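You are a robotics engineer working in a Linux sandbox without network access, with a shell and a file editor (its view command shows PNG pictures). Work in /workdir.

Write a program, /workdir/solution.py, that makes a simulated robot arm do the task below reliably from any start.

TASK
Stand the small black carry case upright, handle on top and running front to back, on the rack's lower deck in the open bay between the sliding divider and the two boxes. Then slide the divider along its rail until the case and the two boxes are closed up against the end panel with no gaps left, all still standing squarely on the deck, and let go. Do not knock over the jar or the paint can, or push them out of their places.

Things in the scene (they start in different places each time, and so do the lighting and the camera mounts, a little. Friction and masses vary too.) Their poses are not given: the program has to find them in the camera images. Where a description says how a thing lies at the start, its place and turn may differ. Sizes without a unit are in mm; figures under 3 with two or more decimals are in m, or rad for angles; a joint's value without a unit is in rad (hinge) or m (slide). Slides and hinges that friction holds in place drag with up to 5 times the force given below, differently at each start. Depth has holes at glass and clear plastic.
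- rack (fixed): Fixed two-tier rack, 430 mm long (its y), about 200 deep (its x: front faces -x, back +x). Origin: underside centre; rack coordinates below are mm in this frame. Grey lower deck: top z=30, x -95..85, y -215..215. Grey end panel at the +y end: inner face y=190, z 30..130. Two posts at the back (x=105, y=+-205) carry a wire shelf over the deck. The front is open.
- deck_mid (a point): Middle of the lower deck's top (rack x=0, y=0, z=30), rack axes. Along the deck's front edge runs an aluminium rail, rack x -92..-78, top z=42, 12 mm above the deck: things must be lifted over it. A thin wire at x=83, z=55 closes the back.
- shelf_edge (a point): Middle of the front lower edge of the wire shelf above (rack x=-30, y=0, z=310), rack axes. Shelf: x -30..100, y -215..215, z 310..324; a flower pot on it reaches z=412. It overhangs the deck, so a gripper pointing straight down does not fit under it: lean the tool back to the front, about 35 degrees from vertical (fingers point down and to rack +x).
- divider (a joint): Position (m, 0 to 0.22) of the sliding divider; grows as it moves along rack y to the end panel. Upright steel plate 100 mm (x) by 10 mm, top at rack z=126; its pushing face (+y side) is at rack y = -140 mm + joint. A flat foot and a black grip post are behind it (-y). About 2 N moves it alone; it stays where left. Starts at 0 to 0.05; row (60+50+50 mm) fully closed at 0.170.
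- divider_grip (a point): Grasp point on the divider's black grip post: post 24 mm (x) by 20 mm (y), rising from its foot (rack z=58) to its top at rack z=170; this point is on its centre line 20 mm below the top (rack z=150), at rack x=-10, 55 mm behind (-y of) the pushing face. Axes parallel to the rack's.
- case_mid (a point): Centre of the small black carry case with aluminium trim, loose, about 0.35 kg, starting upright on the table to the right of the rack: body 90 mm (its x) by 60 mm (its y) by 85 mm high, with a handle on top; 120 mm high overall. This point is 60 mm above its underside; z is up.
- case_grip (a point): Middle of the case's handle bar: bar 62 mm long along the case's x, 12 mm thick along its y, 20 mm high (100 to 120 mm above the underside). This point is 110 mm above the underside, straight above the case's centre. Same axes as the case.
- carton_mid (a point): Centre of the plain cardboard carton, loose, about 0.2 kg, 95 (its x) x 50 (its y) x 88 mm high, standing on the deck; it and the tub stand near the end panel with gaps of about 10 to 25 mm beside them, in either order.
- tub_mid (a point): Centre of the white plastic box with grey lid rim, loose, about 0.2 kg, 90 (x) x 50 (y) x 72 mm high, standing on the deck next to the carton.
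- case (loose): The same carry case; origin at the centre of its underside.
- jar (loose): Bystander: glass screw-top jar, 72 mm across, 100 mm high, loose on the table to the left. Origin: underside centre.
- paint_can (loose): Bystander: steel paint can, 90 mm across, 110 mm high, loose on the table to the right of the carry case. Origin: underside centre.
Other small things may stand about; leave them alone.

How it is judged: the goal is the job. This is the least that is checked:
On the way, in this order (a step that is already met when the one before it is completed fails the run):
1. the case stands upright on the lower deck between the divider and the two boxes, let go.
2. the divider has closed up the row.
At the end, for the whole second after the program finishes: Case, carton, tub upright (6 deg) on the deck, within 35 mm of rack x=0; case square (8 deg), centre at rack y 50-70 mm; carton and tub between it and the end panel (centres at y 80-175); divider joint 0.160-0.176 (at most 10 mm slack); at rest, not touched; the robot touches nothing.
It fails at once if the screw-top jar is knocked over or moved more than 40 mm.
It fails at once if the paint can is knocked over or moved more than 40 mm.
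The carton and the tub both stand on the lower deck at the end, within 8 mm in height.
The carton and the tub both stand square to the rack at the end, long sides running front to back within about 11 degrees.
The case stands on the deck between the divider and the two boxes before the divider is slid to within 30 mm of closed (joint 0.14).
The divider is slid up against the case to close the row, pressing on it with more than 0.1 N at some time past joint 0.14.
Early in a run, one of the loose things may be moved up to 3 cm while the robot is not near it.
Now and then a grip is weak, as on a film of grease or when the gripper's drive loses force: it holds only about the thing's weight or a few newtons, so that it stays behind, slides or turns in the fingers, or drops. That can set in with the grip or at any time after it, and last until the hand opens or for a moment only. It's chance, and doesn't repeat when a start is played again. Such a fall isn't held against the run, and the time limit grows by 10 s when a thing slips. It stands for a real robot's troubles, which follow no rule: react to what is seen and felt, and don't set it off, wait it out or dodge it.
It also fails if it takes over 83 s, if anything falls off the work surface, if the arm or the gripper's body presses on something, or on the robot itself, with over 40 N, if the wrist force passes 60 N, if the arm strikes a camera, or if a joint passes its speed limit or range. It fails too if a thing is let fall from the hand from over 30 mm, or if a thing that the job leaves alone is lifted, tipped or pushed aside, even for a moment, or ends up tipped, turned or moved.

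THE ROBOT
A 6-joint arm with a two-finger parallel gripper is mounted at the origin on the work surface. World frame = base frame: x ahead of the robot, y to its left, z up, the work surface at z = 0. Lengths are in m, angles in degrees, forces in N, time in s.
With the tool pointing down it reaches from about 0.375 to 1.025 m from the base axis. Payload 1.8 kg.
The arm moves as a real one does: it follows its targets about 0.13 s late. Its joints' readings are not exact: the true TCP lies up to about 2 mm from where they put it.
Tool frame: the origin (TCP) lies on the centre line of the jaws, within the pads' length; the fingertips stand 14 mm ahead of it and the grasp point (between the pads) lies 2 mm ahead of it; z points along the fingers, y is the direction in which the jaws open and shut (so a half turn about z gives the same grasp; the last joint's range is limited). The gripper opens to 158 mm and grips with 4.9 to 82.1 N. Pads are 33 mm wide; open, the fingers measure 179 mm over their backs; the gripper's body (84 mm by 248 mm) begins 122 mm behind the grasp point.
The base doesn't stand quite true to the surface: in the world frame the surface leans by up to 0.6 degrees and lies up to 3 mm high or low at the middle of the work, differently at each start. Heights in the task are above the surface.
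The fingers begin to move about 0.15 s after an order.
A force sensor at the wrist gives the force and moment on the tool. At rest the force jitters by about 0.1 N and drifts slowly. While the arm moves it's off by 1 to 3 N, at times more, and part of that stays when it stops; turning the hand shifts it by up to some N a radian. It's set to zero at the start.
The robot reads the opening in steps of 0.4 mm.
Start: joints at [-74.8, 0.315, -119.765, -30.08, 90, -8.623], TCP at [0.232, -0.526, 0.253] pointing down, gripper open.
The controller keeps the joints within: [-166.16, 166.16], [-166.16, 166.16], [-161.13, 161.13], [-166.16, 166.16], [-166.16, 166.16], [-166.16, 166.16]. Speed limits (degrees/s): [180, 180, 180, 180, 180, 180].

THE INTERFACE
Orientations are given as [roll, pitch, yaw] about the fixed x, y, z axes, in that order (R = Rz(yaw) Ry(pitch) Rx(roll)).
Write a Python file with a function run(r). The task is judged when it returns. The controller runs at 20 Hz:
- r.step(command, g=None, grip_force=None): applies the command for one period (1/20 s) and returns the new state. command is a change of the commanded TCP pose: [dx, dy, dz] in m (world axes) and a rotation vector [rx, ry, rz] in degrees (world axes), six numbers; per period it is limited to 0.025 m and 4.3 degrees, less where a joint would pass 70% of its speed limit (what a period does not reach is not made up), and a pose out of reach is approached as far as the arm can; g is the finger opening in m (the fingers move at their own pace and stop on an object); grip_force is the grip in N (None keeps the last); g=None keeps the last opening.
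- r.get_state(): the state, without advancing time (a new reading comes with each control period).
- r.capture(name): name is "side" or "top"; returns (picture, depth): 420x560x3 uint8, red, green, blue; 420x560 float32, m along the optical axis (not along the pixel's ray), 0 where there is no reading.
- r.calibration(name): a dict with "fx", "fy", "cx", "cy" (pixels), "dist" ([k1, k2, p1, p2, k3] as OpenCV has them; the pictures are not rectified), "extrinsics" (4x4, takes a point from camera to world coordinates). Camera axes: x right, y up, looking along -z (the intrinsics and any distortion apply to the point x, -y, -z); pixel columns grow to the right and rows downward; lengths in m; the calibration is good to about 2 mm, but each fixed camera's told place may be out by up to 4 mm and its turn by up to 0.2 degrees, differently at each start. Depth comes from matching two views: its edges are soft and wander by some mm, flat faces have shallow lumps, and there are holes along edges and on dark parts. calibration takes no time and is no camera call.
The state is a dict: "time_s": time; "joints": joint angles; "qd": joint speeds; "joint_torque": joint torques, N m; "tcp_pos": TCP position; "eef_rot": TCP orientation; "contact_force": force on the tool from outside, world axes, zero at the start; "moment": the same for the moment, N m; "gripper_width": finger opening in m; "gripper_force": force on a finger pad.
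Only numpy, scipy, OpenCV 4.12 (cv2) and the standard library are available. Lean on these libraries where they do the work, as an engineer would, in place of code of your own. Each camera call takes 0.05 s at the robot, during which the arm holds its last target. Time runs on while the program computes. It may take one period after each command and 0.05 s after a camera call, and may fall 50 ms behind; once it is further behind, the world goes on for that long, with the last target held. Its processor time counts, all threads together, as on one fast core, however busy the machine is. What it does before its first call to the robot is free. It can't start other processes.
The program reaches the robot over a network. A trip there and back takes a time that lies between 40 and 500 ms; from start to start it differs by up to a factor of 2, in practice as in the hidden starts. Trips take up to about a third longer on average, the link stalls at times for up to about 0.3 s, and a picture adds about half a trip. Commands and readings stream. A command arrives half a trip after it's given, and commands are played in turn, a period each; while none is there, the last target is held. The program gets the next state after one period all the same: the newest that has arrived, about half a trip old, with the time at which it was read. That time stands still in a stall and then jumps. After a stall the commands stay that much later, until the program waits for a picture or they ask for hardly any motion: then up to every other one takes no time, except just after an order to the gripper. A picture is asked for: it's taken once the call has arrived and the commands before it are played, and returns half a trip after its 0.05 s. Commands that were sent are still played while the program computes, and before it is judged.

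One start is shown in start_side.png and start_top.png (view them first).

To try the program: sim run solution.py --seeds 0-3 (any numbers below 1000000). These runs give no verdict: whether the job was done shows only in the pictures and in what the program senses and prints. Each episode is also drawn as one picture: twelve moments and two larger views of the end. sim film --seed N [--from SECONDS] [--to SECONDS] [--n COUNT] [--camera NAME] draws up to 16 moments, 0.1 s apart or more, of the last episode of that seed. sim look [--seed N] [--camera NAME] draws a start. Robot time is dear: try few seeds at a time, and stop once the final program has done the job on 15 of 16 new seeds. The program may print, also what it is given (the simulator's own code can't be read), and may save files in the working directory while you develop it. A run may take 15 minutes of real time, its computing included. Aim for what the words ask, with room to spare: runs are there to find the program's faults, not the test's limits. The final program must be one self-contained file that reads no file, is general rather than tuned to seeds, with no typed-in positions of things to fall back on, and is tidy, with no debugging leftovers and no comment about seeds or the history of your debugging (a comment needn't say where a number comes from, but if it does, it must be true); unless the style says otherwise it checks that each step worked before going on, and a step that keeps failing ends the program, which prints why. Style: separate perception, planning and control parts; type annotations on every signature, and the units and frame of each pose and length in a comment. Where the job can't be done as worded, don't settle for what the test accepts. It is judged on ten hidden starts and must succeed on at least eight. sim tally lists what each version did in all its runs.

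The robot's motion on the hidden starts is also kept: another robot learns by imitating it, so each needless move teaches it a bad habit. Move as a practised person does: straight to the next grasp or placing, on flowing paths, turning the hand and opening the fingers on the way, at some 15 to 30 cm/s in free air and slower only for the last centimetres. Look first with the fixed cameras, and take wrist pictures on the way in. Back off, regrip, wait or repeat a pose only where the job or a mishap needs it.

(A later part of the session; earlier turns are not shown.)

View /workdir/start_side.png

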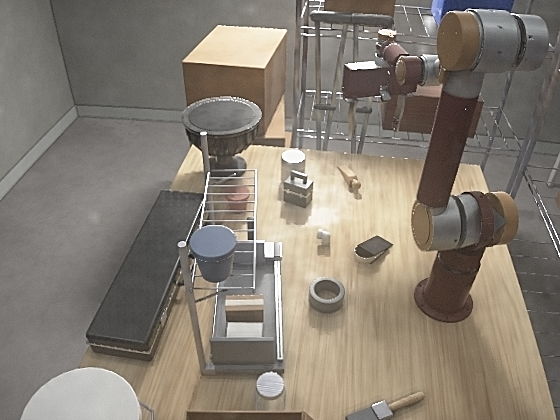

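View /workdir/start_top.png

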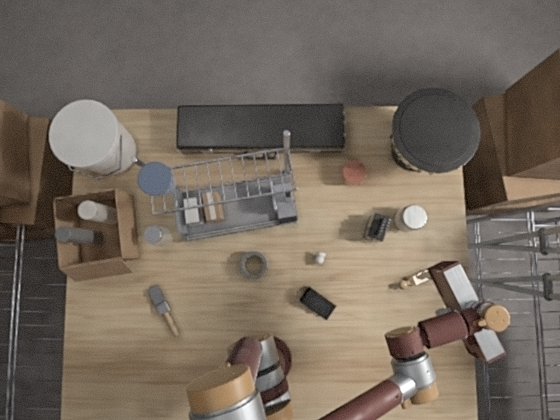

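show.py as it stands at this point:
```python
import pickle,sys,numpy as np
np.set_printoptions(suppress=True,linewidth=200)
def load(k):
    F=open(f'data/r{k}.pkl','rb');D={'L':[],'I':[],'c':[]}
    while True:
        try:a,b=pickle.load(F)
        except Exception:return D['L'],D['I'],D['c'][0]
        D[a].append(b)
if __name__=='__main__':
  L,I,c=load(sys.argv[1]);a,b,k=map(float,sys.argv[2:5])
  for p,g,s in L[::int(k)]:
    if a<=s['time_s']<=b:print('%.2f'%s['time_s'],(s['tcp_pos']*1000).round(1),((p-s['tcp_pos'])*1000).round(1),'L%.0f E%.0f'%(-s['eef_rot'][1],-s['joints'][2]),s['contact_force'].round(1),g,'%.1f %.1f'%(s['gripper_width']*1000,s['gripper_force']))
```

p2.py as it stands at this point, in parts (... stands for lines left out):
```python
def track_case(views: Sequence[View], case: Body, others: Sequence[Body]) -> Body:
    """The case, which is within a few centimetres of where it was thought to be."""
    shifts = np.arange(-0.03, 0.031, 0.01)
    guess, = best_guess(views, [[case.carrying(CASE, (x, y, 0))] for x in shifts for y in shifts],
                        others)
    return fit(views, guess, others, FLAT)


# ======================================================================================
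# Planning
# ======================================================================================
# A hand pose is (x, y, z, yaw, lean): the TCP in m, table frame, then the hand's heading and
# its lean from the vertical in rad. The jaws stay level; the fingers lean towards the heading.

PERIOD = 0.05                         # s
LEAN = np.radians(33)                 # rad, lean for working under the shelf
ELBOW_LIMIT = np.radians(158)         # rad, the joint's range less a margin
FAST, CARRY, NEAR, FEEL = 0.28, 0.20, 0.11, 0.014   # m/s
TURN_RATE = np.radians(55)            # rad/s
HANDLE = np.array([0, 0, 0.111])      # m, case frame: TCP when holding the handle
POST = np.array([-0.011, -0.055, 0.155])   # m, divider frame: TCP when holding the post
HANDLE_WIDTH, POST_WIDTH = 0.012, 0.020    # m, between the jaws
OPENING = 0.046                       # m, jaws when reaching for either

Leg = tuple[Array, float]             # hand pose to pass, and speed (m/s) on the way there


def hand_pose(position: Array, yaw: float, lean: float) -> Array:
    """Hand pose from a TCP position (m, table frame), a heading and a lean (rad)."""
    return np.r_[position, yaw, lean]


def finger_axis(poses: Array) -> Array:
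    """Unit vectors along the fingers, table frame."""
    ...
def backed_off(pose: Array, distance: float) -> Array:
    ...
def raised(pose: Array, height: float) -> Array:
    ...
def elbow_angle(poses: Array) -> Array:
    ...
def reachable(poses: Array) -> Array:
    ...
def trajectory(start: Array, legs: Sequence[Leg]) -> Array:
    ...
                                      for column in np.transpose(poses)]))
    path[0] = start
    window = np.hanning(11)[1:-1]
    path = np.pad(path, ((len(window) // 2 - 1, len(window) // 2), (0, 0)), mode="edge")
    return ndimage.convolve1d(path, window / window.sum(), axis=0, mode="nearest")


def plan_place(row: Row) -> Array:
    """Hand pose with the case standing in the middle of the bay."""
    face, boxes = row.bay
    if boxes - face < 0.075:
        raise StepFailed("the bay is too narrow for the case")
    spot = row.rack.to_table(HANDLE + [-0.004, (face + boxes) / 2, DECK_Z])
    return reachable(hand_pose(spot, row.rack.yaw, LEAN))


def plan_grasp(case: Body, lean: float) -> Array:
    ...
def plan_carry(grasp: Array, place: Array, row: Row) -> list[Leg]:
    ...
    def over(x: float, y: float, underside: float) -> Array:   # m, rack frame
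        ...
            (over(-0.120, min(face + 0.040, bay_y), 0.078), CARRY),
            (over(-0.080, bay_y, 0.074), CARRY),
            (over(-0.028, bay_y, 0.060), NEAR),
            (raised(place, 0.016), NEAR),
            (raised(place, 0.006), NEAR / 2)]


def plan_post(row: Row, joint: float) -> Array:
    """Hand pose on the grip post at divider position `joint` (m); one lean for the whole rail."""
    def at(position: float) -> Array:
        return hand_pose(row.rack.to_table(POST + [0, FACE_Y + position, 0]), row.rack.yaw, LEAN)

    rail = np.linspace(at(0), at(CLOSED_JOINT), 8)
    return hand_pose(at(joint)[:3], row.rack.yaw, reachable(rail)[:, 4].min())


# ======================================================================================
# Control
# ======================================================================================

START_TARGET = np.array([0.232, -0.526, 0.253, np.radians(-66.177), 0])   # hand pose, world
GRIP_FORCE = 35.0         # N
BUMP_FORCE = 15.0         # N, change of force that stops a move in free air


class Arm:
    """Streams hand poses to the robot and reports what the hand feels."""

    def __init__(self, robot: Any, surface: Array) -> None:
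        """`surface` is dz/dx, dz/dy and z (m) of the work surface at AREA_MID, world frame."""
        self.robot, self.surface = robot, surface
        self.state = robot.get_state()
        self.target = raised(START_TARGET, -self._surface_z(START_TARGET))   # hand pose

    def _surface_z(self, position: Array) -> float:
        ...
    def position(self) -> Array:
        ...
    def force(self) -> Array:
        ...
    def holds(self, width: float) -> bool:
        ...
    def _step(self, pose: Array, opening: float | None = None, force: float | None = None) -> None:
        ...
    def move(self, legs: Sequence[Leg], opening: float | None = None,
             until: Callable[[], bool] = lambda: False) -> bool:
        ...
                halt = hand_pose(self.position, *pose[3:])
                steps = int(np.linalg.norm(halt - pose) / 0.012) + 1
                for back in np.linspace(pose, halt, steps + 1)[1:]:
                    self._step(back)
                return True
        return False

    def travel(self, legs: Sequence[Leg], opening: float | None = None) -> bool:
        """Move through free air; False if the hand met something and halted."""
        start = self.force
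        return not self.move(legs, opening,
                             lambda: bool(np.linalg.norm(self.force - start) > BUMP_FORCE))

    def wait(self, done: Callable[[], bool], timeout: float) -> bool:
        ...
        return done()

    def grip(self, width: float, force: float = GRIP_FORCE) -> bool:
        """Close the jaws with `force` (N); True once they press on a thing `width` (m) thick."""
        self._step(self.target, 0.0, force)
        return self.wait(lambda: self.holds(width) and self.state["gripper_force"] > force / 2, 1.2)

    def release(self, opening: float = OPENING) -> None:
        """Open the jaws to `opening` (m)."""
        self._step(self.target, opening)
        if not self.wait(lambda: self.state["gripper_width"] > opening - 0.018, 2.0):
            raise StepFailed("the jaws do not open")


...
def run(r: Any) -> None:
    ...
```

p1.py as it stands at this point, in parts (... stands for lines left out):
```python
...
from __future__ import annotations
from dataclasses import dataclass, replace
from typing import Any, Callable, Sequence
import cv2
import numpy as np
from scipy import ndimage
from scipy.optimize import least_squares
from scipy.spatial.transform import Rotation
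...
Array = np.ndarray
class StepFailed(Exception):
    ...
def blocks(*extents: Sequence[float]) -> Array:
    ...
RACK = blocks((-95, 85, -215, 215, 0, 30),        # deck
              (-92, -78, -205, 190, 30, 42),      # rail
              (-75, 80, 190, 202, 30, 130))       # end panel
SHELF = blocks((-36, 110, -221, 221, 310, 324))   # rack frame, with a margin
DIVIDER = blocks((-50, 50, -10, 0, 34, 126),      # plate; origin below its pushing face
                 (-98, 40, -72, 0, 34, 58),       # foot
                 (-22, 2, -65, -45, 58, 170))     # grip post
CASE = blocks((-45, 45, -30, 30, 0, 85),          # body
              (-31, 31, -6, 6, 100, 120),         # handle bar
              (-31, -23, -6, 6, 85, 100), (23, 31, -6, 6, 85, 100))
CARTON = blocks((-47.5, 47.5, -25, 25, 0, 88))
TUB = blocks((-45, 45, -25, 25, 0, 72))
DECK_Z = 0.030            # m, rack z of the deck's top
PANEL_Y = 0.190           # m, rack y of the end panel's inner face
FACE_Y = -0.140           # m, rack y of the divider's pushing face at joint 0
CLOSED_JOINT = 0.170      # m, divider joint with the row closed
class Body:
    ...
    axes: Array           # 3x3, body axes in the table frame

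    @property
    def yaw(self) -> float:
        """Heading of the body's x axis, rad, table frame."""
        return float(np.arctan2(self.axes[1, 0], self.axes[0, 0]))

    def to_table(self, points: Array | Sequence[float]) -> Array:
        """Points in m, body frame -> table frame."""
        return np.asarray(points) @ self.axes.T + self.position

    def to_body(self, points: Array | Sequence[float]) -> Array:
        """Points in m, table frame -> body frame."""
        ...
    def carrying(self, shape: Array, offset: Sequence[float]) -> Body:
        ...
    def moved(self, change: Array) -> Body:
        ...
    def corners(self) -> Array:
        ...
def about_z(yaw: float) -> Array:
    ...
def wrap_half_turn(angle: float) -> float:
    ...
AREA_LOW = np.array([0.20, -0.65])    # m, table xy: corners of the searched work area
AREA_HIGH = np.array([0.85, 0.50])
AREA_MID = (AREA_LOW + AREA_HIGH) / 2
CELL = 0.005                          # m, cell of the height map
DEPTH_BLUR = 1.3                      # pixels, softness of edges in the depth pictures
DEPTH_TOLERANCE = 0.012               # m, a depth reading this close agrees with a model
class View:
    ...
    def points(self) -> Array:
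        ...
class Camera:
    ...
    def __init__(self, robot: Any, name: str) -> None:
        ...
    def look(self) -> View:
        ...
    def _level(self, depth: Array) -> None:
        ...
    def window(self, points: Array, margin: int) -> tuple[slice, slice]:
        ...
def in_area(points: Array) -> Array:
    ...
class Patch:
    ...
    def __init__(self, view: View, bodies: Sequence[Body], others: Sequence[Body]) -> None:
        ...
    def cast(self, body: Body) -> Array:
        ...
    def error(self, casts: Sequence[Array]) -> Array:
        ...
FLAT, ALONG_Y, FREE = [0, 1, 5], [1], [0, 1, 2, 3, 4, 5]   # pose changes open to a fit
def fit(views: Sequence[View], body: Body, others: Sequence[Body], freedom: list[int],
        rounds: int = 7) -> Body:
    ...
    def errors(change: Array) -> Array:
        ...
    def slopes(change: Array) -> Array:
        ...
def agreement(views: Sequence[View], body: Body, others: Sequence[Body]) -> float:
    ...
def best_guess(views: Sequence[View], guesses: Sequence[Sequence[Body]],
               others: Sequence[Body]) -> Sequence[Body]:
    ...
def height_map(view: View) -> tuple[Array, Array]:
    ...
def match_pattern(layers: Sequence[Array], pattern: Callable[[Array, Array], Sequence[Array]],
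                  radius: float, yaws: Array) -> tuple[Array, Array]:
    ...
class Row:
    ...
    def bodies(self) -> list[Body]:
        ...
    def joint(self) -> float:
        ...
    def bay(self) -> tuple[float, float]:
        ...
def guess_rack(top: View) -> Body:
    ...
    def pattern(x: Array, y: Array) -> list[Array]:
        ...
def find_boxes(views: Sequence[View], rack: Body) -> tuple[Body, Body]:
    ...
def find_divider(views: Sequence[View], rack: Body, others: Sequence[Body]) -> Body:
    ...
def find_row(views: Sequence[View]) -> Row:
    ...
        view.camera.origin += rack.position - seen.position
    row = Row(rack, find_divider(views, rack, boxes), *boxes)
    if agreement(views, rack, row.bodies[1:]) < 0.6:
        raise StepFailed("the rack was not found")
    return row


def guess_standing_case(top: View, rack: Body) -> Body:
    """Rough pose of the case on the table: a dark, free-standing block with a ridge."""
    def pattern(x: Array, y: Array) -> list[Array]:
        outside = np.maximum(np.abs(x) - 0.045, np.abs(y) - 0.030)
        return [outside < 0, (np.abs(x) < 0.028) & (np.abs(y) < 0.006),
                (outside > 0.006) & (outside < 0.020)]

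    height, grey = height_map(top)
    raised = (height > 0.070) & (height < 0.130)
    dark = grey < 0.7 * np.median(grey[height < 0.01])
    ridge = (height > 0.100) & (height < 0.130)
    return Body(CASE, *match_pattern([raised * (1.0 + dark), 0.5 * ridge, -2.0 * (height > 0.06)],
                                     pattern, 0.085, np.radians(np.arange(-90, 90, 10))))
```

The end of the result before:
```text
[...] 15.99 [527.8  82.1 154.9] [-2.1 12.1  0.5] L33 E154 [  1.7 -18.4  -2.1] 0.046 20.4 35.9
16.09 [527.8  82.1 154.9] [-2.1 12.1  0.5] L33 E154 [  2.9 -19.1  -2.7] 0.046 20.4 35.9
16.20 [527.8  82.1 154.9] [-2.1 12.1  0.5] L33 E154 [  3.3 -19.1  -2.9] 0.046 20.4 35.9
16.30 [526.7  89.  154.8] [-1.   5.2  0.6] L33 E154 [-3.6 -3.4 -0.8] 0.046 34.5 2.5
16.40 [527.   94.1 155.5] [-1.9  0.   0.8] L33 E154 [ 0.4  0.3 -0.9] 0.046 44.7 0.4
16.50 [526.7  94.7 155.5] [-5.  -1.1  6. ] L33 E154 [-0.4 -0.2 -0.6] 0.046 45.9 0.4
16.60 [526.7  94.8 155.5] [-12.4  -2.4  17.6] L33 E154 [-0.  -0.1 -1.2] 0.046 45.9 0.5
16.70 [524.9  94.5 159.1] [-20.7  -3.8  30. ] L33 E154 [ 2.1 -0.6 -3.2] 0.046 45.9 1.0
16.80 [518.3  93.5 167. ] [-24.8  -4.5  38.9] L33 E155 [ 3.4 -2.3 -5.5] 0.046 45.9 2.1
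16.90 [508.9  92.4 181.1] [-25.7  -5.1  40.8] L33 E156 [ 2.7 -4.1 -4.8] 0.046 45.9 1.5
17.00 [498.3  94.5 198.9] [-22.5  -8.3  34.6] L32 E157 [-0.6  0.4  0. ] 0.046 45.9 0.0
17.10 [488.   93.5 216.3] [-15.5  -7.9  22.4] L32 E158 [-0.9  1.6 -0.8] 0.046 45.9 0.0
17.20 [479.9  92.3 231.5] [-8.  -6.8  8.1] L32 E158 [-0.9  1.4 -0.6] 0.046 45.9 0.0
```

```bash
cd /workdir; cat > edit1.py <<'E'
s=open('p1.py').read()+open('p2.py').read()
def between(a,b,new):
    global s
    i=s.index(a);j=s.index(b,i) if b else len(s);s=s[:i]+new+s[j:]
def rep(a,b):
    global s
    assert s.count(a)==1,a;s=s.replace(a,b)
rep('''    return fit(views, guess, others, FLAT)

''','''    return fit(views, guess, others, FLAT)


def find_fallen_case(views: Sequence[View], earlier: Sequence[View], near: Array,
                     others: Sequence[Body]) -> Body | None:
    """The case, in any posture, where something new has appeared near a point (m, table frame)."""
    found = []
    for view, before in zip(views, earlier):
        points = view.points()
        new = ((view.depth > 0) & (view.depth < before.depth - 0.025)
               & (points[..., 2] > 0.04) & (points[..., 2] < 0.17)
               & (np.linalg.norm(points[..., :2] - near[:2], axis=-1) < 0.22))
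        found.append(points[ndimage.binary_opening(new, np.ones((3, 3)))])
    points = found[0] if len(found[0]) > 150 else np.vstack(found)
    if len(points) < 40:
        return None
    middle = np.median(points, axis=0)
    shifts = np.arange(-0.024, 0.025, 0.016)
    candidates = []
    for tip, height, turn in (((0, 0), 0.085, 180), ((90, 0), 0.060, 360), ((0, 90), 0.090, 360)):
        postures = Rotation.from_euler("xyz", [(*tip, yaw) for yaw in range(0, turn, 20)],
                                       degrees=True).as_matrix()
        guess, = best_guess(views, [[Body(CASE, middle + [x, y, -height / 2] - 0.0425 * axes[:, 2],
                                          axes)]
                                    for axes in postures for x in shifts for y in shifts], others)
        candidates.append([fit(views, guess, others, FREE, rounds=20)])
    return best_guess(views, candidates, others)[0]

''')
rep('''    def to_table(''','''    @property
    def tilt(self) -> float:
        """Angle of the body's z axis from the vertical, rad."""
        return float(np.arccos(np.clip(self.axes[2, 2], -1, 1)))

    def to_table(''')
rep("FAST, CARRY, NEAR, FEEL = 0.28, 0.20, 0.11, 0.014   # m/s","FAST, CARRY, NEAR, FEEL = 0.28, 0.20, 0.11, 0.022   # m/s")
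between('def plan_place(','def plan_post(','''def shelf_clearance(pose: Array, rack: Body) -> float:
    """Gap (m) between the gripper's body at a hand pose and the shelf's front edge."""
    edge = rack.to_table(np.linspace([-0.03, -0.215, 0.31], [-0.03, 0.215, 0.31], 44))
    ahead, aside, above = ((edge - pose[:3]) @ about_z(pose[3])).T
    gaps = ahead * np.cos(pose[4]) + above * np.sin(pose[4]) - 0.042
    return float(np.min(gaps, where=np.abs(aside) < 0.135, initial=np.inf))


def plan_place(row: Row, hold: float = LEAN) -> Array:
    """Hand pose that sets the case down in the middle of the bay.

    The case hangs upright at lean `hold` (rad). If that is too steep for the shelf, as after
    a regrasp close to the robot's base, the case is set down on its front edge, a little tilted.
    """
    face, boxes = row.bay
    if boxes - face < 0.075:
        raise StepFailed("the bay is too narrow for the case")
    spot = HANDLE + [-0.004, (face + boxes) / 2, DECK_Z]   # m, rack frame
    full_lean = reachable(hand_pose(row.rack.to_table(spot), row.rack.yaw, LEAN))[4]
    lean = min(full_lean, hold + 0.55 * (full_lean - hold))
    spot += [-HANDLE[2] * np.sin(lean - hold), 0, 0.035 * abs(lean - hold)]
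    return hand_pose(row.rack.to_table(spot), row.rack.yaw, lean)


def plan_grasp(case: Body, row: Row) -> tuple[Array, float]:
    """Hand pose on the handle, and the lean (rad) at which the case will then hang upright."""
    turn = wrap_half_turn(case.yaw - row.rack.yaw)
    tipped = float(np.arcsin(case.axes[:, 2] @ about_z(row.rack.yaw + turn)[:, 0]))
    lean = min(plan_place(row)[4] - tipped, LEAN)
    # Near the shelf the hand turns less than the case has; the closing jaws square the handle.
    for short in np.radians(np.arange(0, 31, 5)):
        yaw = row.rack.yaw + turn - np.clip(turn, -short, short)
        grasp = reachable(hand_pose(case.to_table(HANDLE), yaw, lean))
        if shelf_clearance(grasp, row.rack) > 0.006:
            return grasp, grasp[4] + tipped
    raise StepFailed("the shelf is in the way of the case's handle")


def plan_carry(grasp: Array, place: Array, row: Row) -> list[Leg]:
    """Carry the case round the front of the divider, over the rail and down onto the deck."""
    def over(x: float, y: float, underside: float) -> Array:   # m, rack frame
        return hand_pose(row.rack.to_table(HANDLE + [x, y, underside]), *place[3:])

    face = row.bay[0]
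    bay_y = row.rack.to_body(place[:3])[1]
    x, y, z = row.rack.to_body(grasp[:3]) - HANDLE
    in_bay = y > face and x > -0.035
    if in_bay:
        legs = [(raised(grasp, 0.012), NEAR)]
    else:
        before_shelf = -0.020 + 0.4 * max(-0.350 - y, 0)
        lift = over(min(x, before_shelf), y, max(0.070, z + 0.020))
        legs = [(hand_pose(lift[:3], *grasp[3:]), CARRY)]
        legs += [(over(-0.120, corner, 0.080), CARRY)
                 for corner in (face - 0.055, min(face + 0.040, bay_y)) if corner > y]
        if x < -0.080 or y < face:
            legs.append((over(-0.080, bay_y, 0.078), CARRY))
        legs.append((over(-0.030, bay_y, 0.066), 1.3 * NEAR))
    return legs + [(raised(place, 0.018), NEAR), (raised(place, 0.005), NEAR / 2),
                   (raised(place, -0.018), FEEL)]


def plan_step_aside(pose: Array, rack: Body) -> list[Leg]:
    """Take the empty hand up and out to the right, from where it hides nothing at the rack."""
    back = backed_off(pose, 0.06)
    x, y, _ = rack.to_body(back[:3])
    out = hand_pose(rack.to_table([min(x, -0.11), y, 0.23]), rack.yaw, LEAN)
    aside = hand_pose(rack.to_table([min(x, -0.15), min(y - 0.15, -0.42), 0.25]), rack.yaw, LEAN)
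    return [(back, CARRY), (out, FAST), (aside, FAST)]


''')
between('def run(',None,'''TRIES = 4
SEEN = 0.65               # share of agreeing pixels at which a thing counts as recognised


class Job:
    """Runs the steps in turn, checks each one and recovers from slips."""

    def __init__(self, robot: Any) -> None:
        self.cameras = [Camera(robot, "top"), Camera(robot, "side")]
        self.first_views = self.look()
        self.row = find_row(self.first_views)
        self.case = fit(self.first_views, guess_standing_case(self.first_views[0]),
                        self.row.bodies, FLAT)
        if not self.recognised(self.first_views, self.case):
            raise StepFailed("the case was not found")
        # The cameras judge the surface's slope well, but its height only loosely.
        surface = np.mean([camera.surface for camera in self.cameras], axis=0) * [1, 1, 0.25]
        self.arm = Arm(robot, surface)

    def look(self) -> list[View]:
        """A picture from each camera."""
        return [camera.look() for camera in self.cameras]

    def recognised(self, views: Sequence[View], case: Body) -> bool:
        """Whether the views bear out this pose of the case."""
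        return agreement(views, case, self.row.bodies) > SEEN

    def shelve_case(self) -> None:
        """Stand the case in the bay; ends with the hand above the divider's post."""
        for _ in range(TRIES):
            hold = self.grasp_case()
            if hold is not None and self.carry_case(hold) and self.case_in_bay():
                return
            self.find_case_again()
        raise StepFailed("the case could not be stood in the bay")

    def grasp_case(self) -> float | None:
        """Grip the handle. Returns the lean (rad) at which the case is upright, None on a miss."""
        grasp, _ = plan_grasp(self.case, self.row)
        self.arm.travel([(backed_off(grasp, 0.10), FAST)], OPENING)
        views = [self.cameras[0].look()]   # the case may have been moved meanwhile
        seen = track_case(views, self.case, self.row.bodies)
        if self.recognised(views, seen):
            self.case = seen
        grasp, hold = plan_grasp(self.case, self.row)
        self.arm.travel([(backed_off(grasp, 0.045), CARRY), (grasp, NEAR)])
        self.arm.close(HANDLE_FORCE)
        carton, tub = find_boxes([self.cameras[0].look()], self.row.rack)   # so may a box
        self.row = replace(self.row, carton=carton, tub=tub)
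        if self.arm.secure(HANDLE_WIDTH):
            return hold
        print("no firm grip on the handle")
        return None

    def carry_case(self, hold: float) -> bool:
        """Take the case, upright at lean `hold` (rad), to the bay; True if it touched down."""
        arm = self.arm
        place = plan_place(self.row, hold)
        forces = [arm.force]

        def landed() -> bool:
            return bool(np.linalg.norm(arm.position[:2] - place[:2]) < 0.020
                        and arm.force[2] > np.median(forces, axis=0)[2] + TOUCH_FORCE)

        def ended() -> bool:
            forces.append(arm.force)
            bumped = np.linalg.norm(arm.force - np.median(forces, axis=0)) > BUMP_FORCE
            return landed() or bumped or not arm.holds(HANDLE_WIDTH)

        arm.move(plan_carry(arm.target, place, self.row), until=ended)
        if np.linalg.norm(arm.target[:2] - place[:2]) > 0.020:
            print("the case slipped or caught on something on the way")
            self.put_down()
            return False
        self.case = self.row.rack.carrying(CASE, (0, np.mean(self.row.bay), DECK_Z))
        return True

    def put_down(self) -> None:
        """If the case is still in the hand, lower it until something bears it."""
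        arm = self.arm
        floor = raised(arm.target, HANDLE[2] - 0.015 - arm.target[2])
        if arm.holds(HANDLE_WIDTH):
            arm.move([(floor, 1.5 * FEEL)],
                     until=lambda: arm.force[2] > TOUCH_FORCE / 2 or not arm.holds(HANDLE_WIDTH))

    def case_in_bay(self) -> bool:
        """Let go, move on to above the post, and see from there how the case stands."""
        self.arm.release()
        self.arm.travel([(backed_off(self.arm.target, 0.07), CARRY),
                         (backed_off(plan_post(self.row, self.row.joint), 0.06), CARRY)])
        views = self.look()
        self.case = track_case(views, self.case, self.row.bodies)
        x, y, _ = self.row.rack.to_body(self.case.position)
        face, boxes = self.row.bay
        if (self.recognised(views, self.case) and abs(x) < 0.025 and face < y < boxes
                and abs(wrap_half_turn(self.case.yaw - self.row.rack.yaw)) < np.radians(20)):
            return True
        print("the case does not stand properly in the bay")
        return False

    def find_case_again(self) -> None:
        """After a mishap: open the hand, clear the cameras' view and find where the case is."""
        lost_at = self.arm.position
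        self.arm.release()
        self.arm.travel(plan_step_aside(self.arm.target, self.row.rack))
        views = self.look()
        options = [track_case(views, self.case, self.row.bodies),
                   find_fallen_case(views, self.first_views, lost_at, self.row.bodies)]
        self.case, = best_guess(views, [[case] for case in options if case], self.row.bodies)
        if not self.recognised(views, self.case):
            raise StepFailed("the case was lost from sight")
        if self.case.tilt > np.radians(35):
            raise StepFailed("the case has fallen over")

    def close_row(self) -> None:
        """Slide the divider by its post until the row stops it, then let go and withdraw."""
        arm, joint = self.arm, self.row.joint
        for _ in range(TRIES):
            arm.travel([(plan_post(self.row, joint), NEAR)])
            arm.close(POST_FORCE)
            if arm.secure(POST_WIDTH):
                joint = self.push_divider()
            arm.release()
            arm.travel([(backed_off(arm.target, 0.09), CARRY)])
            views = self.look()
            carton, tub = find_boxes(views[1:], self.row.rack)
            divider = find_divider(views, self.row.rack, [carton, tub])
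            self.row = Row(self.row.rack, divider, carton, tub)
            print('DBG felt', joint, 'seen', self.row.joint)
            if joint > CLOSED_JOINT - 0.008:
                return
            print("the row is not closed yet")
            joint = self.row.joint
            arm.travel([(backed_off(plan_post(self.row, joint), 0.06), CARRY)], OPENING)
        raise StepFailed("the divider does not close the row")

    def push_divider(self) -> float:
        """Push until the divider stalls or the grip gives way; returns its position (m)."""
        arm, rack = self.arm, self.row.rack
        trail: list[tuple[float, float, float]] = []   # time (s), joint (m), push (N)

        def stopped() -> bool:
            play = (arm.state["gripper_width"] - POST_WIDTH) / 2
            now, joint = arm.state["time_s"], rack.to_body(arm.position)[1] - POST[1] - FACE_Y - play
            push = -arm.force @ rack.axes[:, 1]
            trail.append((now, joint, push))
            stalled = joint > CLOSED_JOINT - 0.015 and any(
                now - then > 0.15 and joint - was < 0.0006 and push - pushed > STALL_FORCE
                for then, was, pushed in trail)
            return stalled or np.linalg.norm(arm.force) > PUSH_LIMIT or not arm.holds(POST_WIDTH)

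        slow_from = plan_post(self.row, CLOSED_JOINT - 0.004)
        legs = [(slow_from, NEAR)] if self.row.joint < CLOSED_JOINT - 0.010 else []
        arm.move(legs + [(plan_post(self.row, CLOSED_JOINT + 0.030), FEEL)], until=stopped)
        return trail[-1][1]


def run(r: Any) -> None:
    """Do the job with robot `r`, or print why it cannot be finished."""
    try:
        job = Job(r)
        job.shelve_case()
        job.close_row()
        print("done: the row is closed")
    except StepFailed as failure:
        print(f"stopped: {failure}")
''')
rep("def guess_standing_case(top: View, rack: Body)","def guess_standing_case(top: View)")
rep('''GRIP_FORCE = 35.0         # N
''','''HANDLE_FORCE = 35.0       # N, grip on the case's handle
POST_FORCE = 22.0         # N, grip on the post: light, so that it can shift across the rail
TOUCH_FORCE = 5.0         # N, rise of force that shows the case has landed
STALL_FORCE = 4.0         # N, rise of force without progress that shows the row is closed
PUSH_LIMIT = 38.0         # N, most that the hand may feel while it slides the divider
''')
between('    def travel(','    def wait(','''    def travel(self, legs: Sequence[Leg], opening: float | None = None) -> None:
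        """Move through free air, setting the jaws to `opening` (m) on the way."""
        if self.move(legs, opening, lambda: bool(np.linalg.norm(self.force) > 1.5 * BUMP_FORCE)):
            raise StepFailed("the hand ran into something")

''')
between('    def grip(','    def release(','''    def close(self, force: float) -> None:
        """Start closing the jaws with `force` (N)."""
        self.grip_force = force
        self._step(self.target, 0.0, force)

    def secure(self, width: float) -> bool:
        """True once the closing jaws press on a thing `width` (m) thick; regrips a weak hold."""
        def firm() -> bool:
            return self.holds(width) and self.state["gripper_force"] > self.grip_force / 2

        if not self.wait(firm, 0.9) and self.holds(width):
            print("the grip is weak: gripping again")
            self.release()
            self.close(self.grip_force)
            self.wait(firm, 1.2)
        return self.holds(width)

''')
rep("        self.state = robot.get_state()\n","        self.state = robot.get_state()\n        self.grip_force = 0.0   # N, as last ordered\n")
open('solution.py','w').write(s)
E
python3 edit1.py
cat >> logw.py <<'E'

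_rec=Job.recognised
def _r2(s,v,c):
    print('  t%.1f case(rack)'%(s.arm.state['time_s'] if hasattr(s,'arm') else 0),(s.row.rack.to_body(c.position)*1000).round(),'yaw %.1f tilt %.0f ag %.2f'%(np.degrees(wrap_half_turn(c.yaw-s.row.rack.yaw)),np.degrees(c.tilt),agreement(v,c,s.row.bodies)),'bay',np.round(s.row.bay,3))
    return _rec(s,v,c)
Job.recognised=_r2
E
cat solution.py logw.py > dev.py; sim run dev.py --seeds 2-7
```

```text
seed 2: ran (17.02 s, 0.33 s of it while the program computed)
  peaks (forces smoothed over 0.04 s; joint_speed as a share of its limit): {'wrist_N': 20.56, 'joint_speed': 0.51}
  printed:
    KEY 0.36052
      t0.0 case(rack) [ -12. -359.    0.] yaw 17.1 tilt 0 ag 0.88 bay [-0.112  0.042]
      t2.6 case(rack) [   0. -347.    0.] yaw 22.9 tilt 0 ag 0.84 bay [-0.112  0.042]
      t10.1 case(rack) [ -1. -30.  30.] yaw -2.5 tilt 0 ag 0.91 bay [-0.112  0.045]
    DBG felt 0.16583040358962967 seen 0.1702903782634706
    done: the row is closed
seed 3: ran (17.24 s, 0.33 s of it while the program computed)
  peaks (forces smoothed over 0.04 s; joint_speed as a share of its limit): {'wrist_N': 22.19, 'joint_speed': 0.35}
  printed:
    KEY 0.36232
      t0.0 case(rack) [-140. -336.    0.] yaw 0.5 tilt 0 ag 0.88 bay [-0.138  0.039]
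      t2.4 case(rack) [-121. -343.    0.] yaw -0.3 tilt 0 ag 0.93 bay [-0.138  0.039]
      t9.7 case(rack) [ -0. -52.  30.] yaw -0.4 tilt 0 ag 0.93 bay [-0.138  0.04 ]
    DBG felt 0.1720687299800039 seen 0.16834681228607903
    done: the row is closed
seed 4: ran (17.48 s, 0.34 s of it while the program computed)
  peaks (forces smoothed over 0.04 s; joint_speed as a share of its limit): {'wrist_N': 20.87, 'joint_speed': 0.29}
  printed:
    KEY 0.36222
      t0.0 case(rack) [ -32. -446.    0.] yaw 29.6 tilt 0 ag 0.91 bay [-0.113  0.049]
      t2.7 case(rack) [ -33. -446.    0.] yaw 28.9 tilt 0 ag 0.93 bay [-0.113  0.049]
      t10.6 case(rack) [ 15. -34.  30.] yaw 1.9 tilt 0 ag 0.91 bay [-0.113  0.047]
    DBG felt 0.17148426292416272 seen 0.1711558032755653
    done: the row is closed
seed 5: ran (16.98 s, 0.35 s of it while the program computed)
  peaks (forces smoothed over 0.04 s; joint_speed as a share of its limit): {'wrist_N': 20.66, 'joint_speed': 0.45}
  printed:
    KEY 0.36248
      t0.0 case(rack) [ -78. -388.    0.] yaw 6.1 tilt 0 ag 0.84 bay [-0.139  0.048]
      t2.4 case(rack) [ -79. -386.    0.] yaw 7.3 tilt 0 ag 0.94 bay [-0.139  0.048]
      t9.8 case(rack) [  1. -45.  30.] yaw 2.5 tilt 0 ag 0.93 bay [-0.139  0.048]
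    DBG felt 0.16881697906469637 seen 0.16936919754945498
    done: the row is closed
seed 6: ran (17.28 s, 0.35 s of it while the program computed)
  peaks (forces smoothed over 0.04 s; joint_speed as a share of its limit): {'wrist_N': 20.33, 'joint_speed': 0.55}
  printed:
    KEY 0.40021
      t0.0 case(rack) [ -46. -403.    0.] yaw -0.3 tilt 0 ag 0.91 bay [-0.094  0.04 ]
      t2.4 case(rack) [ -46. -401.    0.] yaw -2.4 tilt 0 ag 0.82 bay [-0.094  0.04 ]
      t10.1 case(rack) [ -0. -30.  30.] yaw -4.6 tilt 0 ag 0.85 bay [-0.094  0.039]
    DBG felt 0.17060462539536994 seen 0.1687187959425885
    done: the row is closed
seed 7: ran (18.47 s, 0.34 s of it while the program computed)
  peaks (forces smoothed over 0.04 s; joint_speed as a share of its limit): {'wrist_N': 29.2, 'joint_speed': 0.53}
  printed:
    KEY 0.34412
      t0.0 case(rack) [   5. -509.    0.] yaw 13.0 tilt 0 ag 0.91 bay [-0.128  0.041]
      t2.5 case(rack) [   4. -509.    0.] yaw 9.2 tilt 0 ag 0.97 bay [-0.128  0.041]
      t10.5 case(rack) [  2. -44.  30.] yaw 0.2 tilt 0 ag 0.93 bay [-0.128  0.041]
    DBG felt 0.16967489697515903 seen 0.16921469529672423
    done: the row is closed
seed 2 drawn, picture: /workdir/pics/film_17_2.png
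seed 3 drawn, picture: /workdir/pics/film_17_3.png
seed 4 drawn, picture: /workdir/pics/film_17_4.png
seed 5 drawn, picture: /workdir/pics/film_17_5.png
seed 6 drawn, picture: /workdir/pics/film_17_6.png
seed 7 drawn, picture: /workdir/pics/film_17_7.png
6 run
```

View /workdir/pics/film_17_4.png

```bash
cd /workdir; python3 show.py 0.36222 3.3 10 2; echo; python3 show.py 0.34412 7.5 17 3
```

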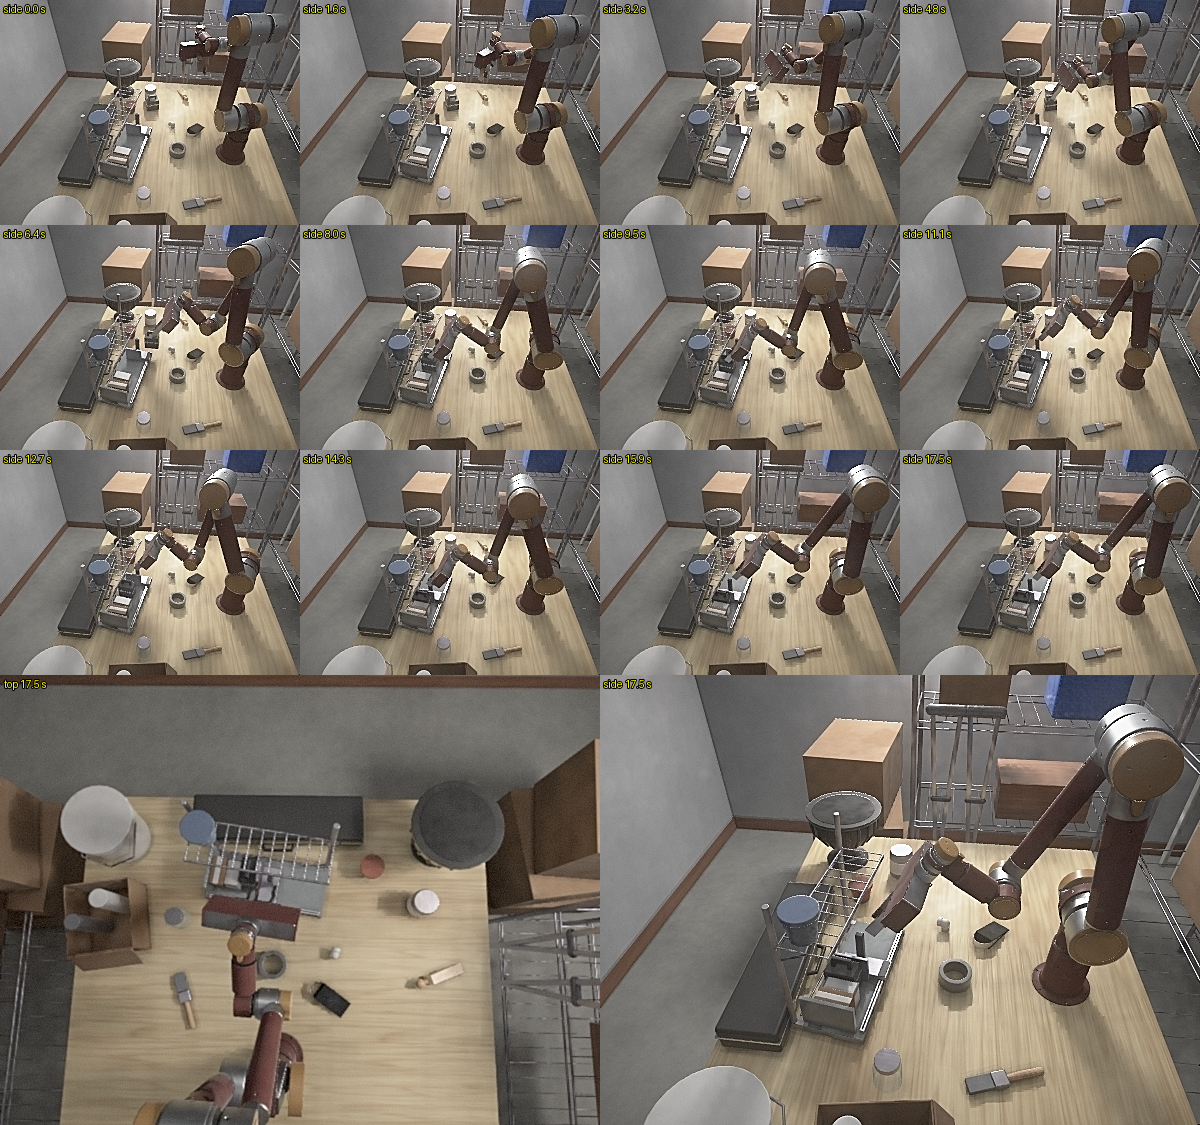

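```text
3.35 [ 474.1 -399.4  187.4] [ 14.9   9.7 -30.4] L33 E130 [ 0.8 -0.1  1.3] 0.046 45.9 0.0
3.45 [ 482.4 -395.9  173.6] [ 14.    9.1 -28.9] L33 E131 [ 1.7 -0.2 -0.9] 0.046 45.9 0.0
3.55 [ 490.9 -391.3  158. ] [ 11.7   6.7 -23.4] L33 E131 [ 0.5  0.5 -1.4] 0.046 45.9 0.0
3.64 [ 497.7 -388.6  146.3] [ 10.4   6.  -20.7] L33 E131 [ 0.1  1.5 -2.9] 0.046 45.9 0.0
3.75 [ 504.6 -386.   135. ] [  8.    5.  -16.8] L33 E131 [ 0.4  0.1 -0.8] 0.046 45.9 0.0
3.85 [ 509.6 -383.   125. ] [  5.5   3.  -10.9] L33 E131 [-0.1  0.3 -1. ] 0.046 45.9 0.0
3.95 [ 513.1 -380.5  116.9] [ 2.7  0.7 -3.9] L33 E131 [-0.2  0.5 -2.3] 0.046 45.9 0.0
3.97 [ 513.5 -380.3  115.9] [ 2.3  0.5 -3. ] L33 E131 [ 0.2  0.  -2.5] 0.0 45.9 0.0
4.45 [ 516.4 -380.8  113.3] [-0.6  1.  -0.4] L33 E131 [-0.2 -1.3  0.1] 0.0 31.8 0.6
4.55 [ 516.1 -381.4  113.2] [-0.3  1.6 -0.3] L33 E131 [-4.3  1.2 -0.1] 0.0 11.8 34.9
4.65 [ 516.5 -380.4  113.2] [-0.7  0.6  0.8] L33 E131 [ 0.9  0.4 -1.9] 0.0 11.8 35.0
4.75 [ 516.4 -380.5  113.1] [-0.6  0.7  7.1] L33 E131 [ 0.7  0.2 -2.1] 0.0 11.8 35.0
4.85 [ 516.3 -380.4  113.1] [-0.5  0.6 20.8] L33 E131 [ 1.9 -0.2 -2.6] 0.0 11.8 35.0
4.95 [ 512.8 -378.5  114.5] [ 3.  -1.1 38.2] L32 E131 [-1.4  0.5 -9. ] 0.0 11.8 35.0
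5.05 [ 512.3 -376.5  127.3] [ 3.  -0.1 42.4] L33 E131 [ 0.4  1.9 -7.9] 0.0 11.8 35.0
5.15 [ 512.7 -376.9  146.4] [ 1.1 10.2 33.7] L33 E131 [-0.2  0.8 -6.3] 0.0 11.8 35.0
5.25 [ 513.8 -374.6  165.1] [-2.5 24.7 18.6] L33 E131 [ 1.   0.1 -6.7] 0.0 11.8 35.0
5.35 [ 514.1 -367.7  178.9] [-5.7 37.3  5.6] L33 E132 [-0.2 -3.1 -2.7] 0.0 11.8 35.0
5.45 [ 510.2 -349.   179.8] [-4.8 38.4  5.3] L33 E134 [-0.8 -0.3 -7.3] 0.0 11.8 35.0
5.55 [ 507.  -329.2  180.2] [-4.5 38.4  5.6] L33 E137 [ 0.2  0.4 -6.6] 0.0 11.8 35.0
5.65 [ 504.3 -309.5  181.2] [-4.8 38.5  5.2] L33 E140 [ 0.4  1.  -5.7] 0.0 11.8 35.0
5.75 [ 501.5 -289.8  181.9] [-4.9 38.5  5.1] L33 E143 [ 1.1  0.2 -5.1] 0.0 11.8 35.0
5.84 [ 499.  -271.8  182.7] [-5.3 40.3  4.9] L33 E145 [-0.9  0.1 -5.8] 0.0 11.8 35.0
5.95 [ 496.  -250.6  183.7] [-5.3 38.8  4.6] L33 E148 [-0.3 -0.3 -6.6] 0.0 11.8 35.0
6.04 [ 493.5 -232.5  184.5] [-5.7 40.5  4.5] L33 E150 [ 0.5 -0.1 -6.5] 0.0 11.8 35.0
6.15 [ 490.6 -211.2  185.4] [-5.7 39.   4.2] L33 E152 [ 0.2  0.3 -6.9] 0.0 11.8 35.0
6.24 [ 488.  -193.2  186.1] [-6.2 40.7  4.1] L33 E154 [-0.7  0.1 -6. ] 0.0 11.8 35.0
6.34 [ 485.1 -173.3  186.5] [-6.2 40.7  4.4] L32 E156 [-0.9  0.4 -6.5] 0.0 11.8 35.0
6.44 [ 481.8 -153.4  186.2] [-5.5 40.5  5.2] L31 E157 [-0.4  0.  -7.4] 0.0 11.8 35.0
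6.55 [ 480.1 -132.5  190.1] [-5.  39.3  1.8] L30 E158 [ 1.4  0.3 -4.8] 0.0 11.8 35.0
6.65 [ 478.2 -112.3  191.8] [-2.  38.9  0.2] L29 E158 [-0.4  0.2 -5.9] 0.0 11.8 35.0
6.75 [477.5 -92.  193.1] [ 1.4 38.4 -1.1] L28 E158 [-1.2  0.7 -5.4] 0.0 11.8 35.0
6.85 [478.7 -72.1 193.7] [ 3.3 38.2 -1.7] L27 E158 [-0.3  0.8 -5. ] 0.0 11.8 35.0
6.95 [479.8 -51.8 192.4] [ 6.6 36.9 -0.6] L27 E158 [-0.2  1.4 -5.2] 0.0 11.8 35.0
7.05 [483.6 -32.2 193.6] [10.9 34.  -2.1] L28 E158 [ 0.1  0.2 -5.1] 0.0 11.8 35.0
7.15 [488.7 -13.2 193.9] [18.7 28.7 -3.1] L29 E158 [ 0.  -0.1 -6. ] 0.0 11.8 35.0
7.25 [494.9   3.7 191.7] [27.9 22.2 -2. ] L30 E158 [-1.6  0.8 -5.7] 0.0 11.8 35.0
7.35 [505.4  17.6 188. ] [32.4 13.9 -0.2] L31 E157 [-0.5  0.5 -6.3] 0.0 11.8 35.0
7.45 [520.6  27.8 186.6] [31.4  4.2 -1.7] L32 E155 [-0.4  1.5 -6.1] 0.0 11.8 35.0
7.54 [534.6  33.4 185.5] [31.1 -3.2 -4. ] L32 E153 [ 0.2  1.6 -5.9] 0.0 11.8 35.0
7.65 [551.2  34.5 185. ] [27.1 -6.3 -7.6] L33 E151 [ 0.1  2.2 -5. ] 0.0 11.8 35.0
7.75 [565.2  33.  182.7] [ 23.9  -6.5 -10.4] L33 E149 [ 0.6 -0.4 -5.5] 0.0 11.8 35.0
7.85 [577.5  32.4 178.2] [ 20.6  -7.4 -11.9] L33 E147 [ 0.2  0.6 -5.2] 0.0 11.8 35.0
7.95 [588.4  30.8 171.6] [ 16.2  -6.8 -11.3] L33 E146 [ 0.1  1.4 -5.4] 0.0 11.8 35.0
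8.05 [596.6  29.2 163.1] [11.2 -5.7 -8.5] L33 E145 [ 0.4  0.2 -6.4] 0.0 11.8 35.0
8.14 [603.2  26.8 158.4] [ 5.3 -3.4 -8.9] L33 E144 [ 0.6 -0.6 -5.4] 0.0 11.8 35.0
8.24 [607.1  25.3 153.3] [ 1.4 -1.9 -7.6] L33 E143 [ 0.7  0.2 -5.7] 0.0 11.8 35.0
8.35 [608.1  24.4 147.8] [ 0.5 -1.  -4.8] L33 E143 [-0.1  0.8 -6.1] 0.0 11.8 35.0
8.45 [608.3  23.8 144.3] [ 0.2 -0.3 -3.6] L33 E143 [-0.6  0.4 -6. ] 0.0 11.8 35.0
8.55 [608.8  23.6 142.5] [-0.2 -0.2 -3.9] L33 E143 [-1.2  0.5 -4. ] 0.0 11.8 35.0
8.65 [609.9  23.4 142.1] [-1.4 -0.  -5.7] L33 E143 [-1.1  0.1 -1.2] 0.0 11.8 35.0
8.75 [611.   23.3 141.9] [-0.5  0.1  0. ] L34 E143 [-2.7  0.2  5.6] 0.0 11.8 35.0
8.85 [612.1  23.2 141.9] [-1.6  0.1  0.1] L34 E143 [-5.   1.  13.5] 0.046 11.8 35.0
8.95 [612.3  23.2 142. ] [-1.8  0.1  0. ] L34 E143 [ 1.5  0.2 -1. ] 0.046 11.8 35.0
9.04 [611.3  23.  140.9] [-0.8  0.4  1.1] L33 E143 [-0.9  0.3 -1. ] 0.046 22.0 0.0
9.14 [611.3  23.  140.9] [-0.9  0.4  1.2] L33 E143 [ 0.1 -0.1 -0.6] 0.046 41.9 0.0
9.25 [611.2  23.  141.2] [-2.5  0.7  3.6] L33 E143 [ 0.2  0.2 -1.2] 0.046 45.5 0.0
9.35 [611.2  23.  141.9] [-7.9  1.5 11.2] L33 E143 [-0.1  0.4 -1.4] 0.046 45.9 0.0
9.45 [610.5  22.8 146.1] [-16.3   3.1  21.2] L33 E143 [ 1.4  0.2 -1.6] 0.046 45.9 0.0
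9.55 [604.1  23.5 154.1] [-20.2   2.9  29. ] L33 E144 [ 0.9  0.6 -1.5] 0.046 45.9 0.0
9.65 [595.5  24.1 168.5] [-20.1  -2.5  26.5] L33 E145 [ 0.2 -0.6 -1.1] 0.046 45.9 0.0
9.75 [586.   24.9 184.8] [-16.4 -16.4  16. ] L33 E146 [-0.   1.7  0.2] 0.046 45.9 0.0
9.84 [578.4  20.5 196.6] [-12.8 -30.5   5.8] L33 E147 [-0.3  0.9  0.2] 0.046 45.9 0.0
9.95 [571.9   7.4 203.6] [ -9.9 -37.   -0.4] L33 E148 [-0.7  0.3 -0.2] 0.046 45.9 0.0

7.55 [474.7 100.4 186.2] [25.8 -3.4 -8.2] L29 E158 [-0.7  0.6 -4. ] 0.0 11.8 35.0
7.70 [493.   99.7 178.1] [23.4 -4.1 -7.9] L32 E157 [ 0.1  0.1 -5.1] 0.0 11.8 35.0
7.85 [510.2 100.7 171.7] [ 17.3  -6.2 -10.5] L33 E155 [ 0.3  0.9 -5.2] 0.0 11.8 35.0
8.00 [523.5  99.6 164.1] [  8.   -5.4 -11.3] L33 E153 [-0.1 -0.  -4.1] 0.0 11.8 35.0
8.15 [530.1  98.9 155.7] [ 1.6 -4.8 -9.2] L33 E152 [-0.5  0.8 -4.8] 0.0 11.8 35.0
8.30 [531.3  97.  147.9] [ 0.4 -2.8 -5.2] L33 E152 [-0.4  0.3 -5.4] 0.0 11.8 35.0
8.45 [531.7  95.5 143.1] [ 0.  -1.4 -3.8] L33 E152 [-0.4  0.6 -5.1] 0.0 11.8 35.0
8.60 [533.1  94.9 142. ] [-1.5 -0.8 -6. ] L33 E152 [-2.1  0.1  2.4] 0.0 11.8 35.0
8.75 [534.9  94.6 141.9] [-1.7  0.3  0.1] L34 E152 [-5.2  0.1 14.2] 0.046 11.8 35.0
8.90 [534.7  94.3 141.8] [-1.6  0.7  0.2] L33 E152 [ 0.  -0.2 -0.2] 0.046 14.1 0.0
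9.05 [534.1  93.8 141.3] [-1.1  1.1  0.9] L33 E152 [-0.5  0.1 -0.3] 0.046 42.7 0.0
9.20 [534.1  93.9 141.5] [-4.9  1.4  6.5] L33 E152 [-0.4  0.2 -0.7] 0.046 45.9 0.0
9.35 [533.6  93.6 145.8] [-16.8   2.8  21.4] L33 E152 [ 1.   0.2 -1.3] 0.046 45.9 0.0
9.50 [523.3  93.5 160.5] [-21.3   1.   29. ] L33 E153 [-0.2 -0.6 -0.9] 0.046 45.9 0.0
9.65 [509.   93.5 184.3] [-15.6 -16.1  16. ] L33 E155 [-0.6  0.2  0.2] 0.046 45.9 0.0
9.80 [497.6  84.4 200.1] [ -8.  -35.6   2. ] L33 E157 [-1.5  1.6  0. ] 0.046 45.9 0.0
9.95 [491.8  59.1 203.3] [ -5.6 -40.1  -0.3] L32 E158 [-0.2 -0.3  0.1] 0.046 45.9 0.0
10.10 [488.4  29.4 204.6] [ -5.5 -40.   -0.7] L30 E158 [-0.4  0.3 -0.7] 0.046 45.9 0.0
10.25 [485.   -0.5 205.8] [ -4.7 -33.2  -1.2] L29 E158 [-0.3  0.7 -0.8] 0.046 45.9 0.0
10.40 [481.9 -26.6 206.6] [ -2.4 -14.4  -1.7] L28 E158 [-1.3 -2.1  0.6] 0.046 45.9 0.0
10.86 [479.8 -41.  205.5] [-0.3 -0.3 -0.7] L28 E158 [-0.5  0.3 -0.1] 0.046 45.9 0.0
11.01 [479.8 -41.2 205.5] [ 1.8 -0.3 -3.9] L28 E158 [-0.3  0.3 -0.3] 0.046 45.9 0.0
11.16 [479.8 -41.1 201.3] [  8.6  -1.1 -10.3] L28 E158 [-1.5  0.3 -1.3] 0.046 45.9 0.0
11.31 [485.7 -42.8 193.8] [ 11.7  -0.2 -16.5] L28 E158 [-1.4 -0.  -0.1] 0.046 45.9 0.0
11.37 [489.  -43.8 189.1] [ 16.9   0.  -25. ] L29 E158 [-0.7  0.8 -0.6] 0.046 45.9 0.0
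11.37 [489.  -43.8 189.1] [ 22.1  -0.4 -32.9] L29 E158 [-0.7  0.8 -0.6] 0.046 45.9 0.0
11.76 [500.6 -45.4 172. ] [ 11.4   1.1 -17.3] L31 E158 [-1.8 -0.5  1.3] 0.046 45.9 0.0
11.91 [505.5 -46.  162.1] [ 6.5  1.7 -7.4] L32 E158 [-0.8  1.1 -0.5] 0.0 45.9 0.0
12.06 [509.3 -46.6 153.5] [2.7 2.3 1.2] L32 E157 [-0.3  0.4 -1.4] 0.0 45.9 0.0
12.21 [511.3 -45.9 153.7] [0.7 1.6 1. ] L33 E157 [-0.2  0.4 -0. ] 0.0 45.9 0.0
12.36 [512.2 -41.6 154.4] [-0.2 -2.7  0.4] L33 E157 [ 3.1  2.5 -3.4] 0.0 20.0 22.2
12.51 [512.3 -41.5 154.4] [-0.2 -1.   0.4] L33 E157 [-2.2  4.8  1.3] 0.0 20.0 22.0
12.66 [512.3 -41.5 154.4] [0.7 8.8 0.5] L33 E157 [-2.9  5.7  1.3] 0.0 20.0 22.0
12.81 [512.3 -41.6 154.4] [ 2.2 24.7  0.6] L33 E157 [-2.8  5.3  1.4] 0.0 20.0 22.0
12.96 [512.3 -41.4 154.4] [ 3.7 41.   0.7] L33 E157 [-3.2  0.6  2.2] 0.0 20.0 22.2
13.11 [512.8 -38.1 154.3] [ 4.7 54.1  0.9] L33 E157 [ -3.  -10.4   1. ] 0.0 20.4 22.4
13.26 [514.4 -21.9 154.5] [ 4.6 54.3  0.9] L33 E157 [-2.3 -8.2 -0.3] 0.0 20.4 22.4
13.41 [516.   -5.1 154.7] [ 4.5 54.   0.9] L33 E156 [-1.9 -8.5 -2.2] 0.0 20.4 22.3
13.56 [517.5  11.2 154.8] [ 4.4 54.   0.8] L33 E156 [ 2.  -9.7 -9.6] 0.0 20.4 22.4
13.71 [519.2  27.7 155. ] [ 4.3 53.9  0.8] L33 E156 [ 0.9 -9.  -8.3] 0.0 20.4 22.4
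13.86 [520.8  43.8 155.1] [ 4.1 53.8  0.8] L33 E155 [-0.1 -9.1 -6.1] 0.0 20.4 22.4
14.01 [522.5  60.3 155.3] [ 3.5 48.6  0.7] L33 E154 [-2.5 -9.5 -2.6] 0.0 20.4 22.5
14.16 [524.   75.9 155.3] [ 2.4 37.7  0.7] L33 E154 [ -5.3 -10.2   2.4] 0.0 20.4 22.4
14.31 [525.7  92.  155.5] [ 1.1 25.   0.6] L33 E153 [-5.7 -9.2  3.4] 0.0 20.4 22.4
14.46 [526.7 102.6 155.5] [ 0.4 17.6  0.5] L33 E152 [-4.6 -8.9  3. ] 0.0 20.4 22.3
14.61 [527.1 106.9 155.6] [ 0.2 16.6  0.5] L33 E152 [-5.  -9.8  3.2] 0.0 20.4 22.4
14.76 [527.4 110.2 155.7] [ 0.2 16.6  0.5] L33 E152 [-4.9 -9.9  4.1] 0.0 20.4 22.4
14.91 [527.7 113.2 155.6] [ 0.2 16.9  0.5] L33 E152 [ -5.9 -10.3   5. ] 0.0 20.4 22.4
15.06 [527.8 113.2 155.6] [ 0.4 20.2  0.6] L33 E152 [ -7.1 -15.    4.8] 0.0 20.4 22.4
15.21 [527.9 113.2 155.5] [-0.  -0.   0.1] L33 E152 [ -8.5 -19.2   4.9] 0.0 20.8 22.4
15.36 [528.  113.2 155.4] [-0.2 -0.   0.1] L33 E151 [-10.3 -23.3   5.7] 0.046 21.2 22.4
15.51 [528.  113.2 155.3] [-0.2 -0.   0.2] L33 E151 [-13.  -24.4   6.8] 0.046 21.2 22.2
15.66 [528.3 113.1 155.2] [-0.5  0.1  0.3] L33 E152 [-12.8  -6.2   4.5] 0.046 20.4 21.5
15.81 [529.3 116.1 155.7] [-1.6 -2.9 -0. ] L33 E152 [-1.5 -0.5 -0.6] 0.046 42.7 0.0
15.96 [529.1 115.8 155.2] [-5.3 -2.2  6.4] L33 E152 [-0.6  0.3 -0.9] 0.046 45.9 0.0
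16.11 [528.4 114.3 154.6] [-16.9   0.4  26.2] L33 E152 [-0.7  0.3 -0.6] 0.046 45.9 0.0
16.26 [527.6 113.4 154.9] [-32.2   2.8  50.7] L33 E152 [-0.1  0.4 -2.2] 0.046 45.9 0.0
16.41 [522.7 112.7 163.5] [-39.7   4.6  61.2] L33 E153 [ 0.5 -0.3 -1.9] 0.046 45.9 0.0
16.56 [510.4 112.1 183.8] [-31.2   5.6  46.8] L33 E154 [ 0.5 -0.1 -0.3] 0.046 45.9 0.0
```

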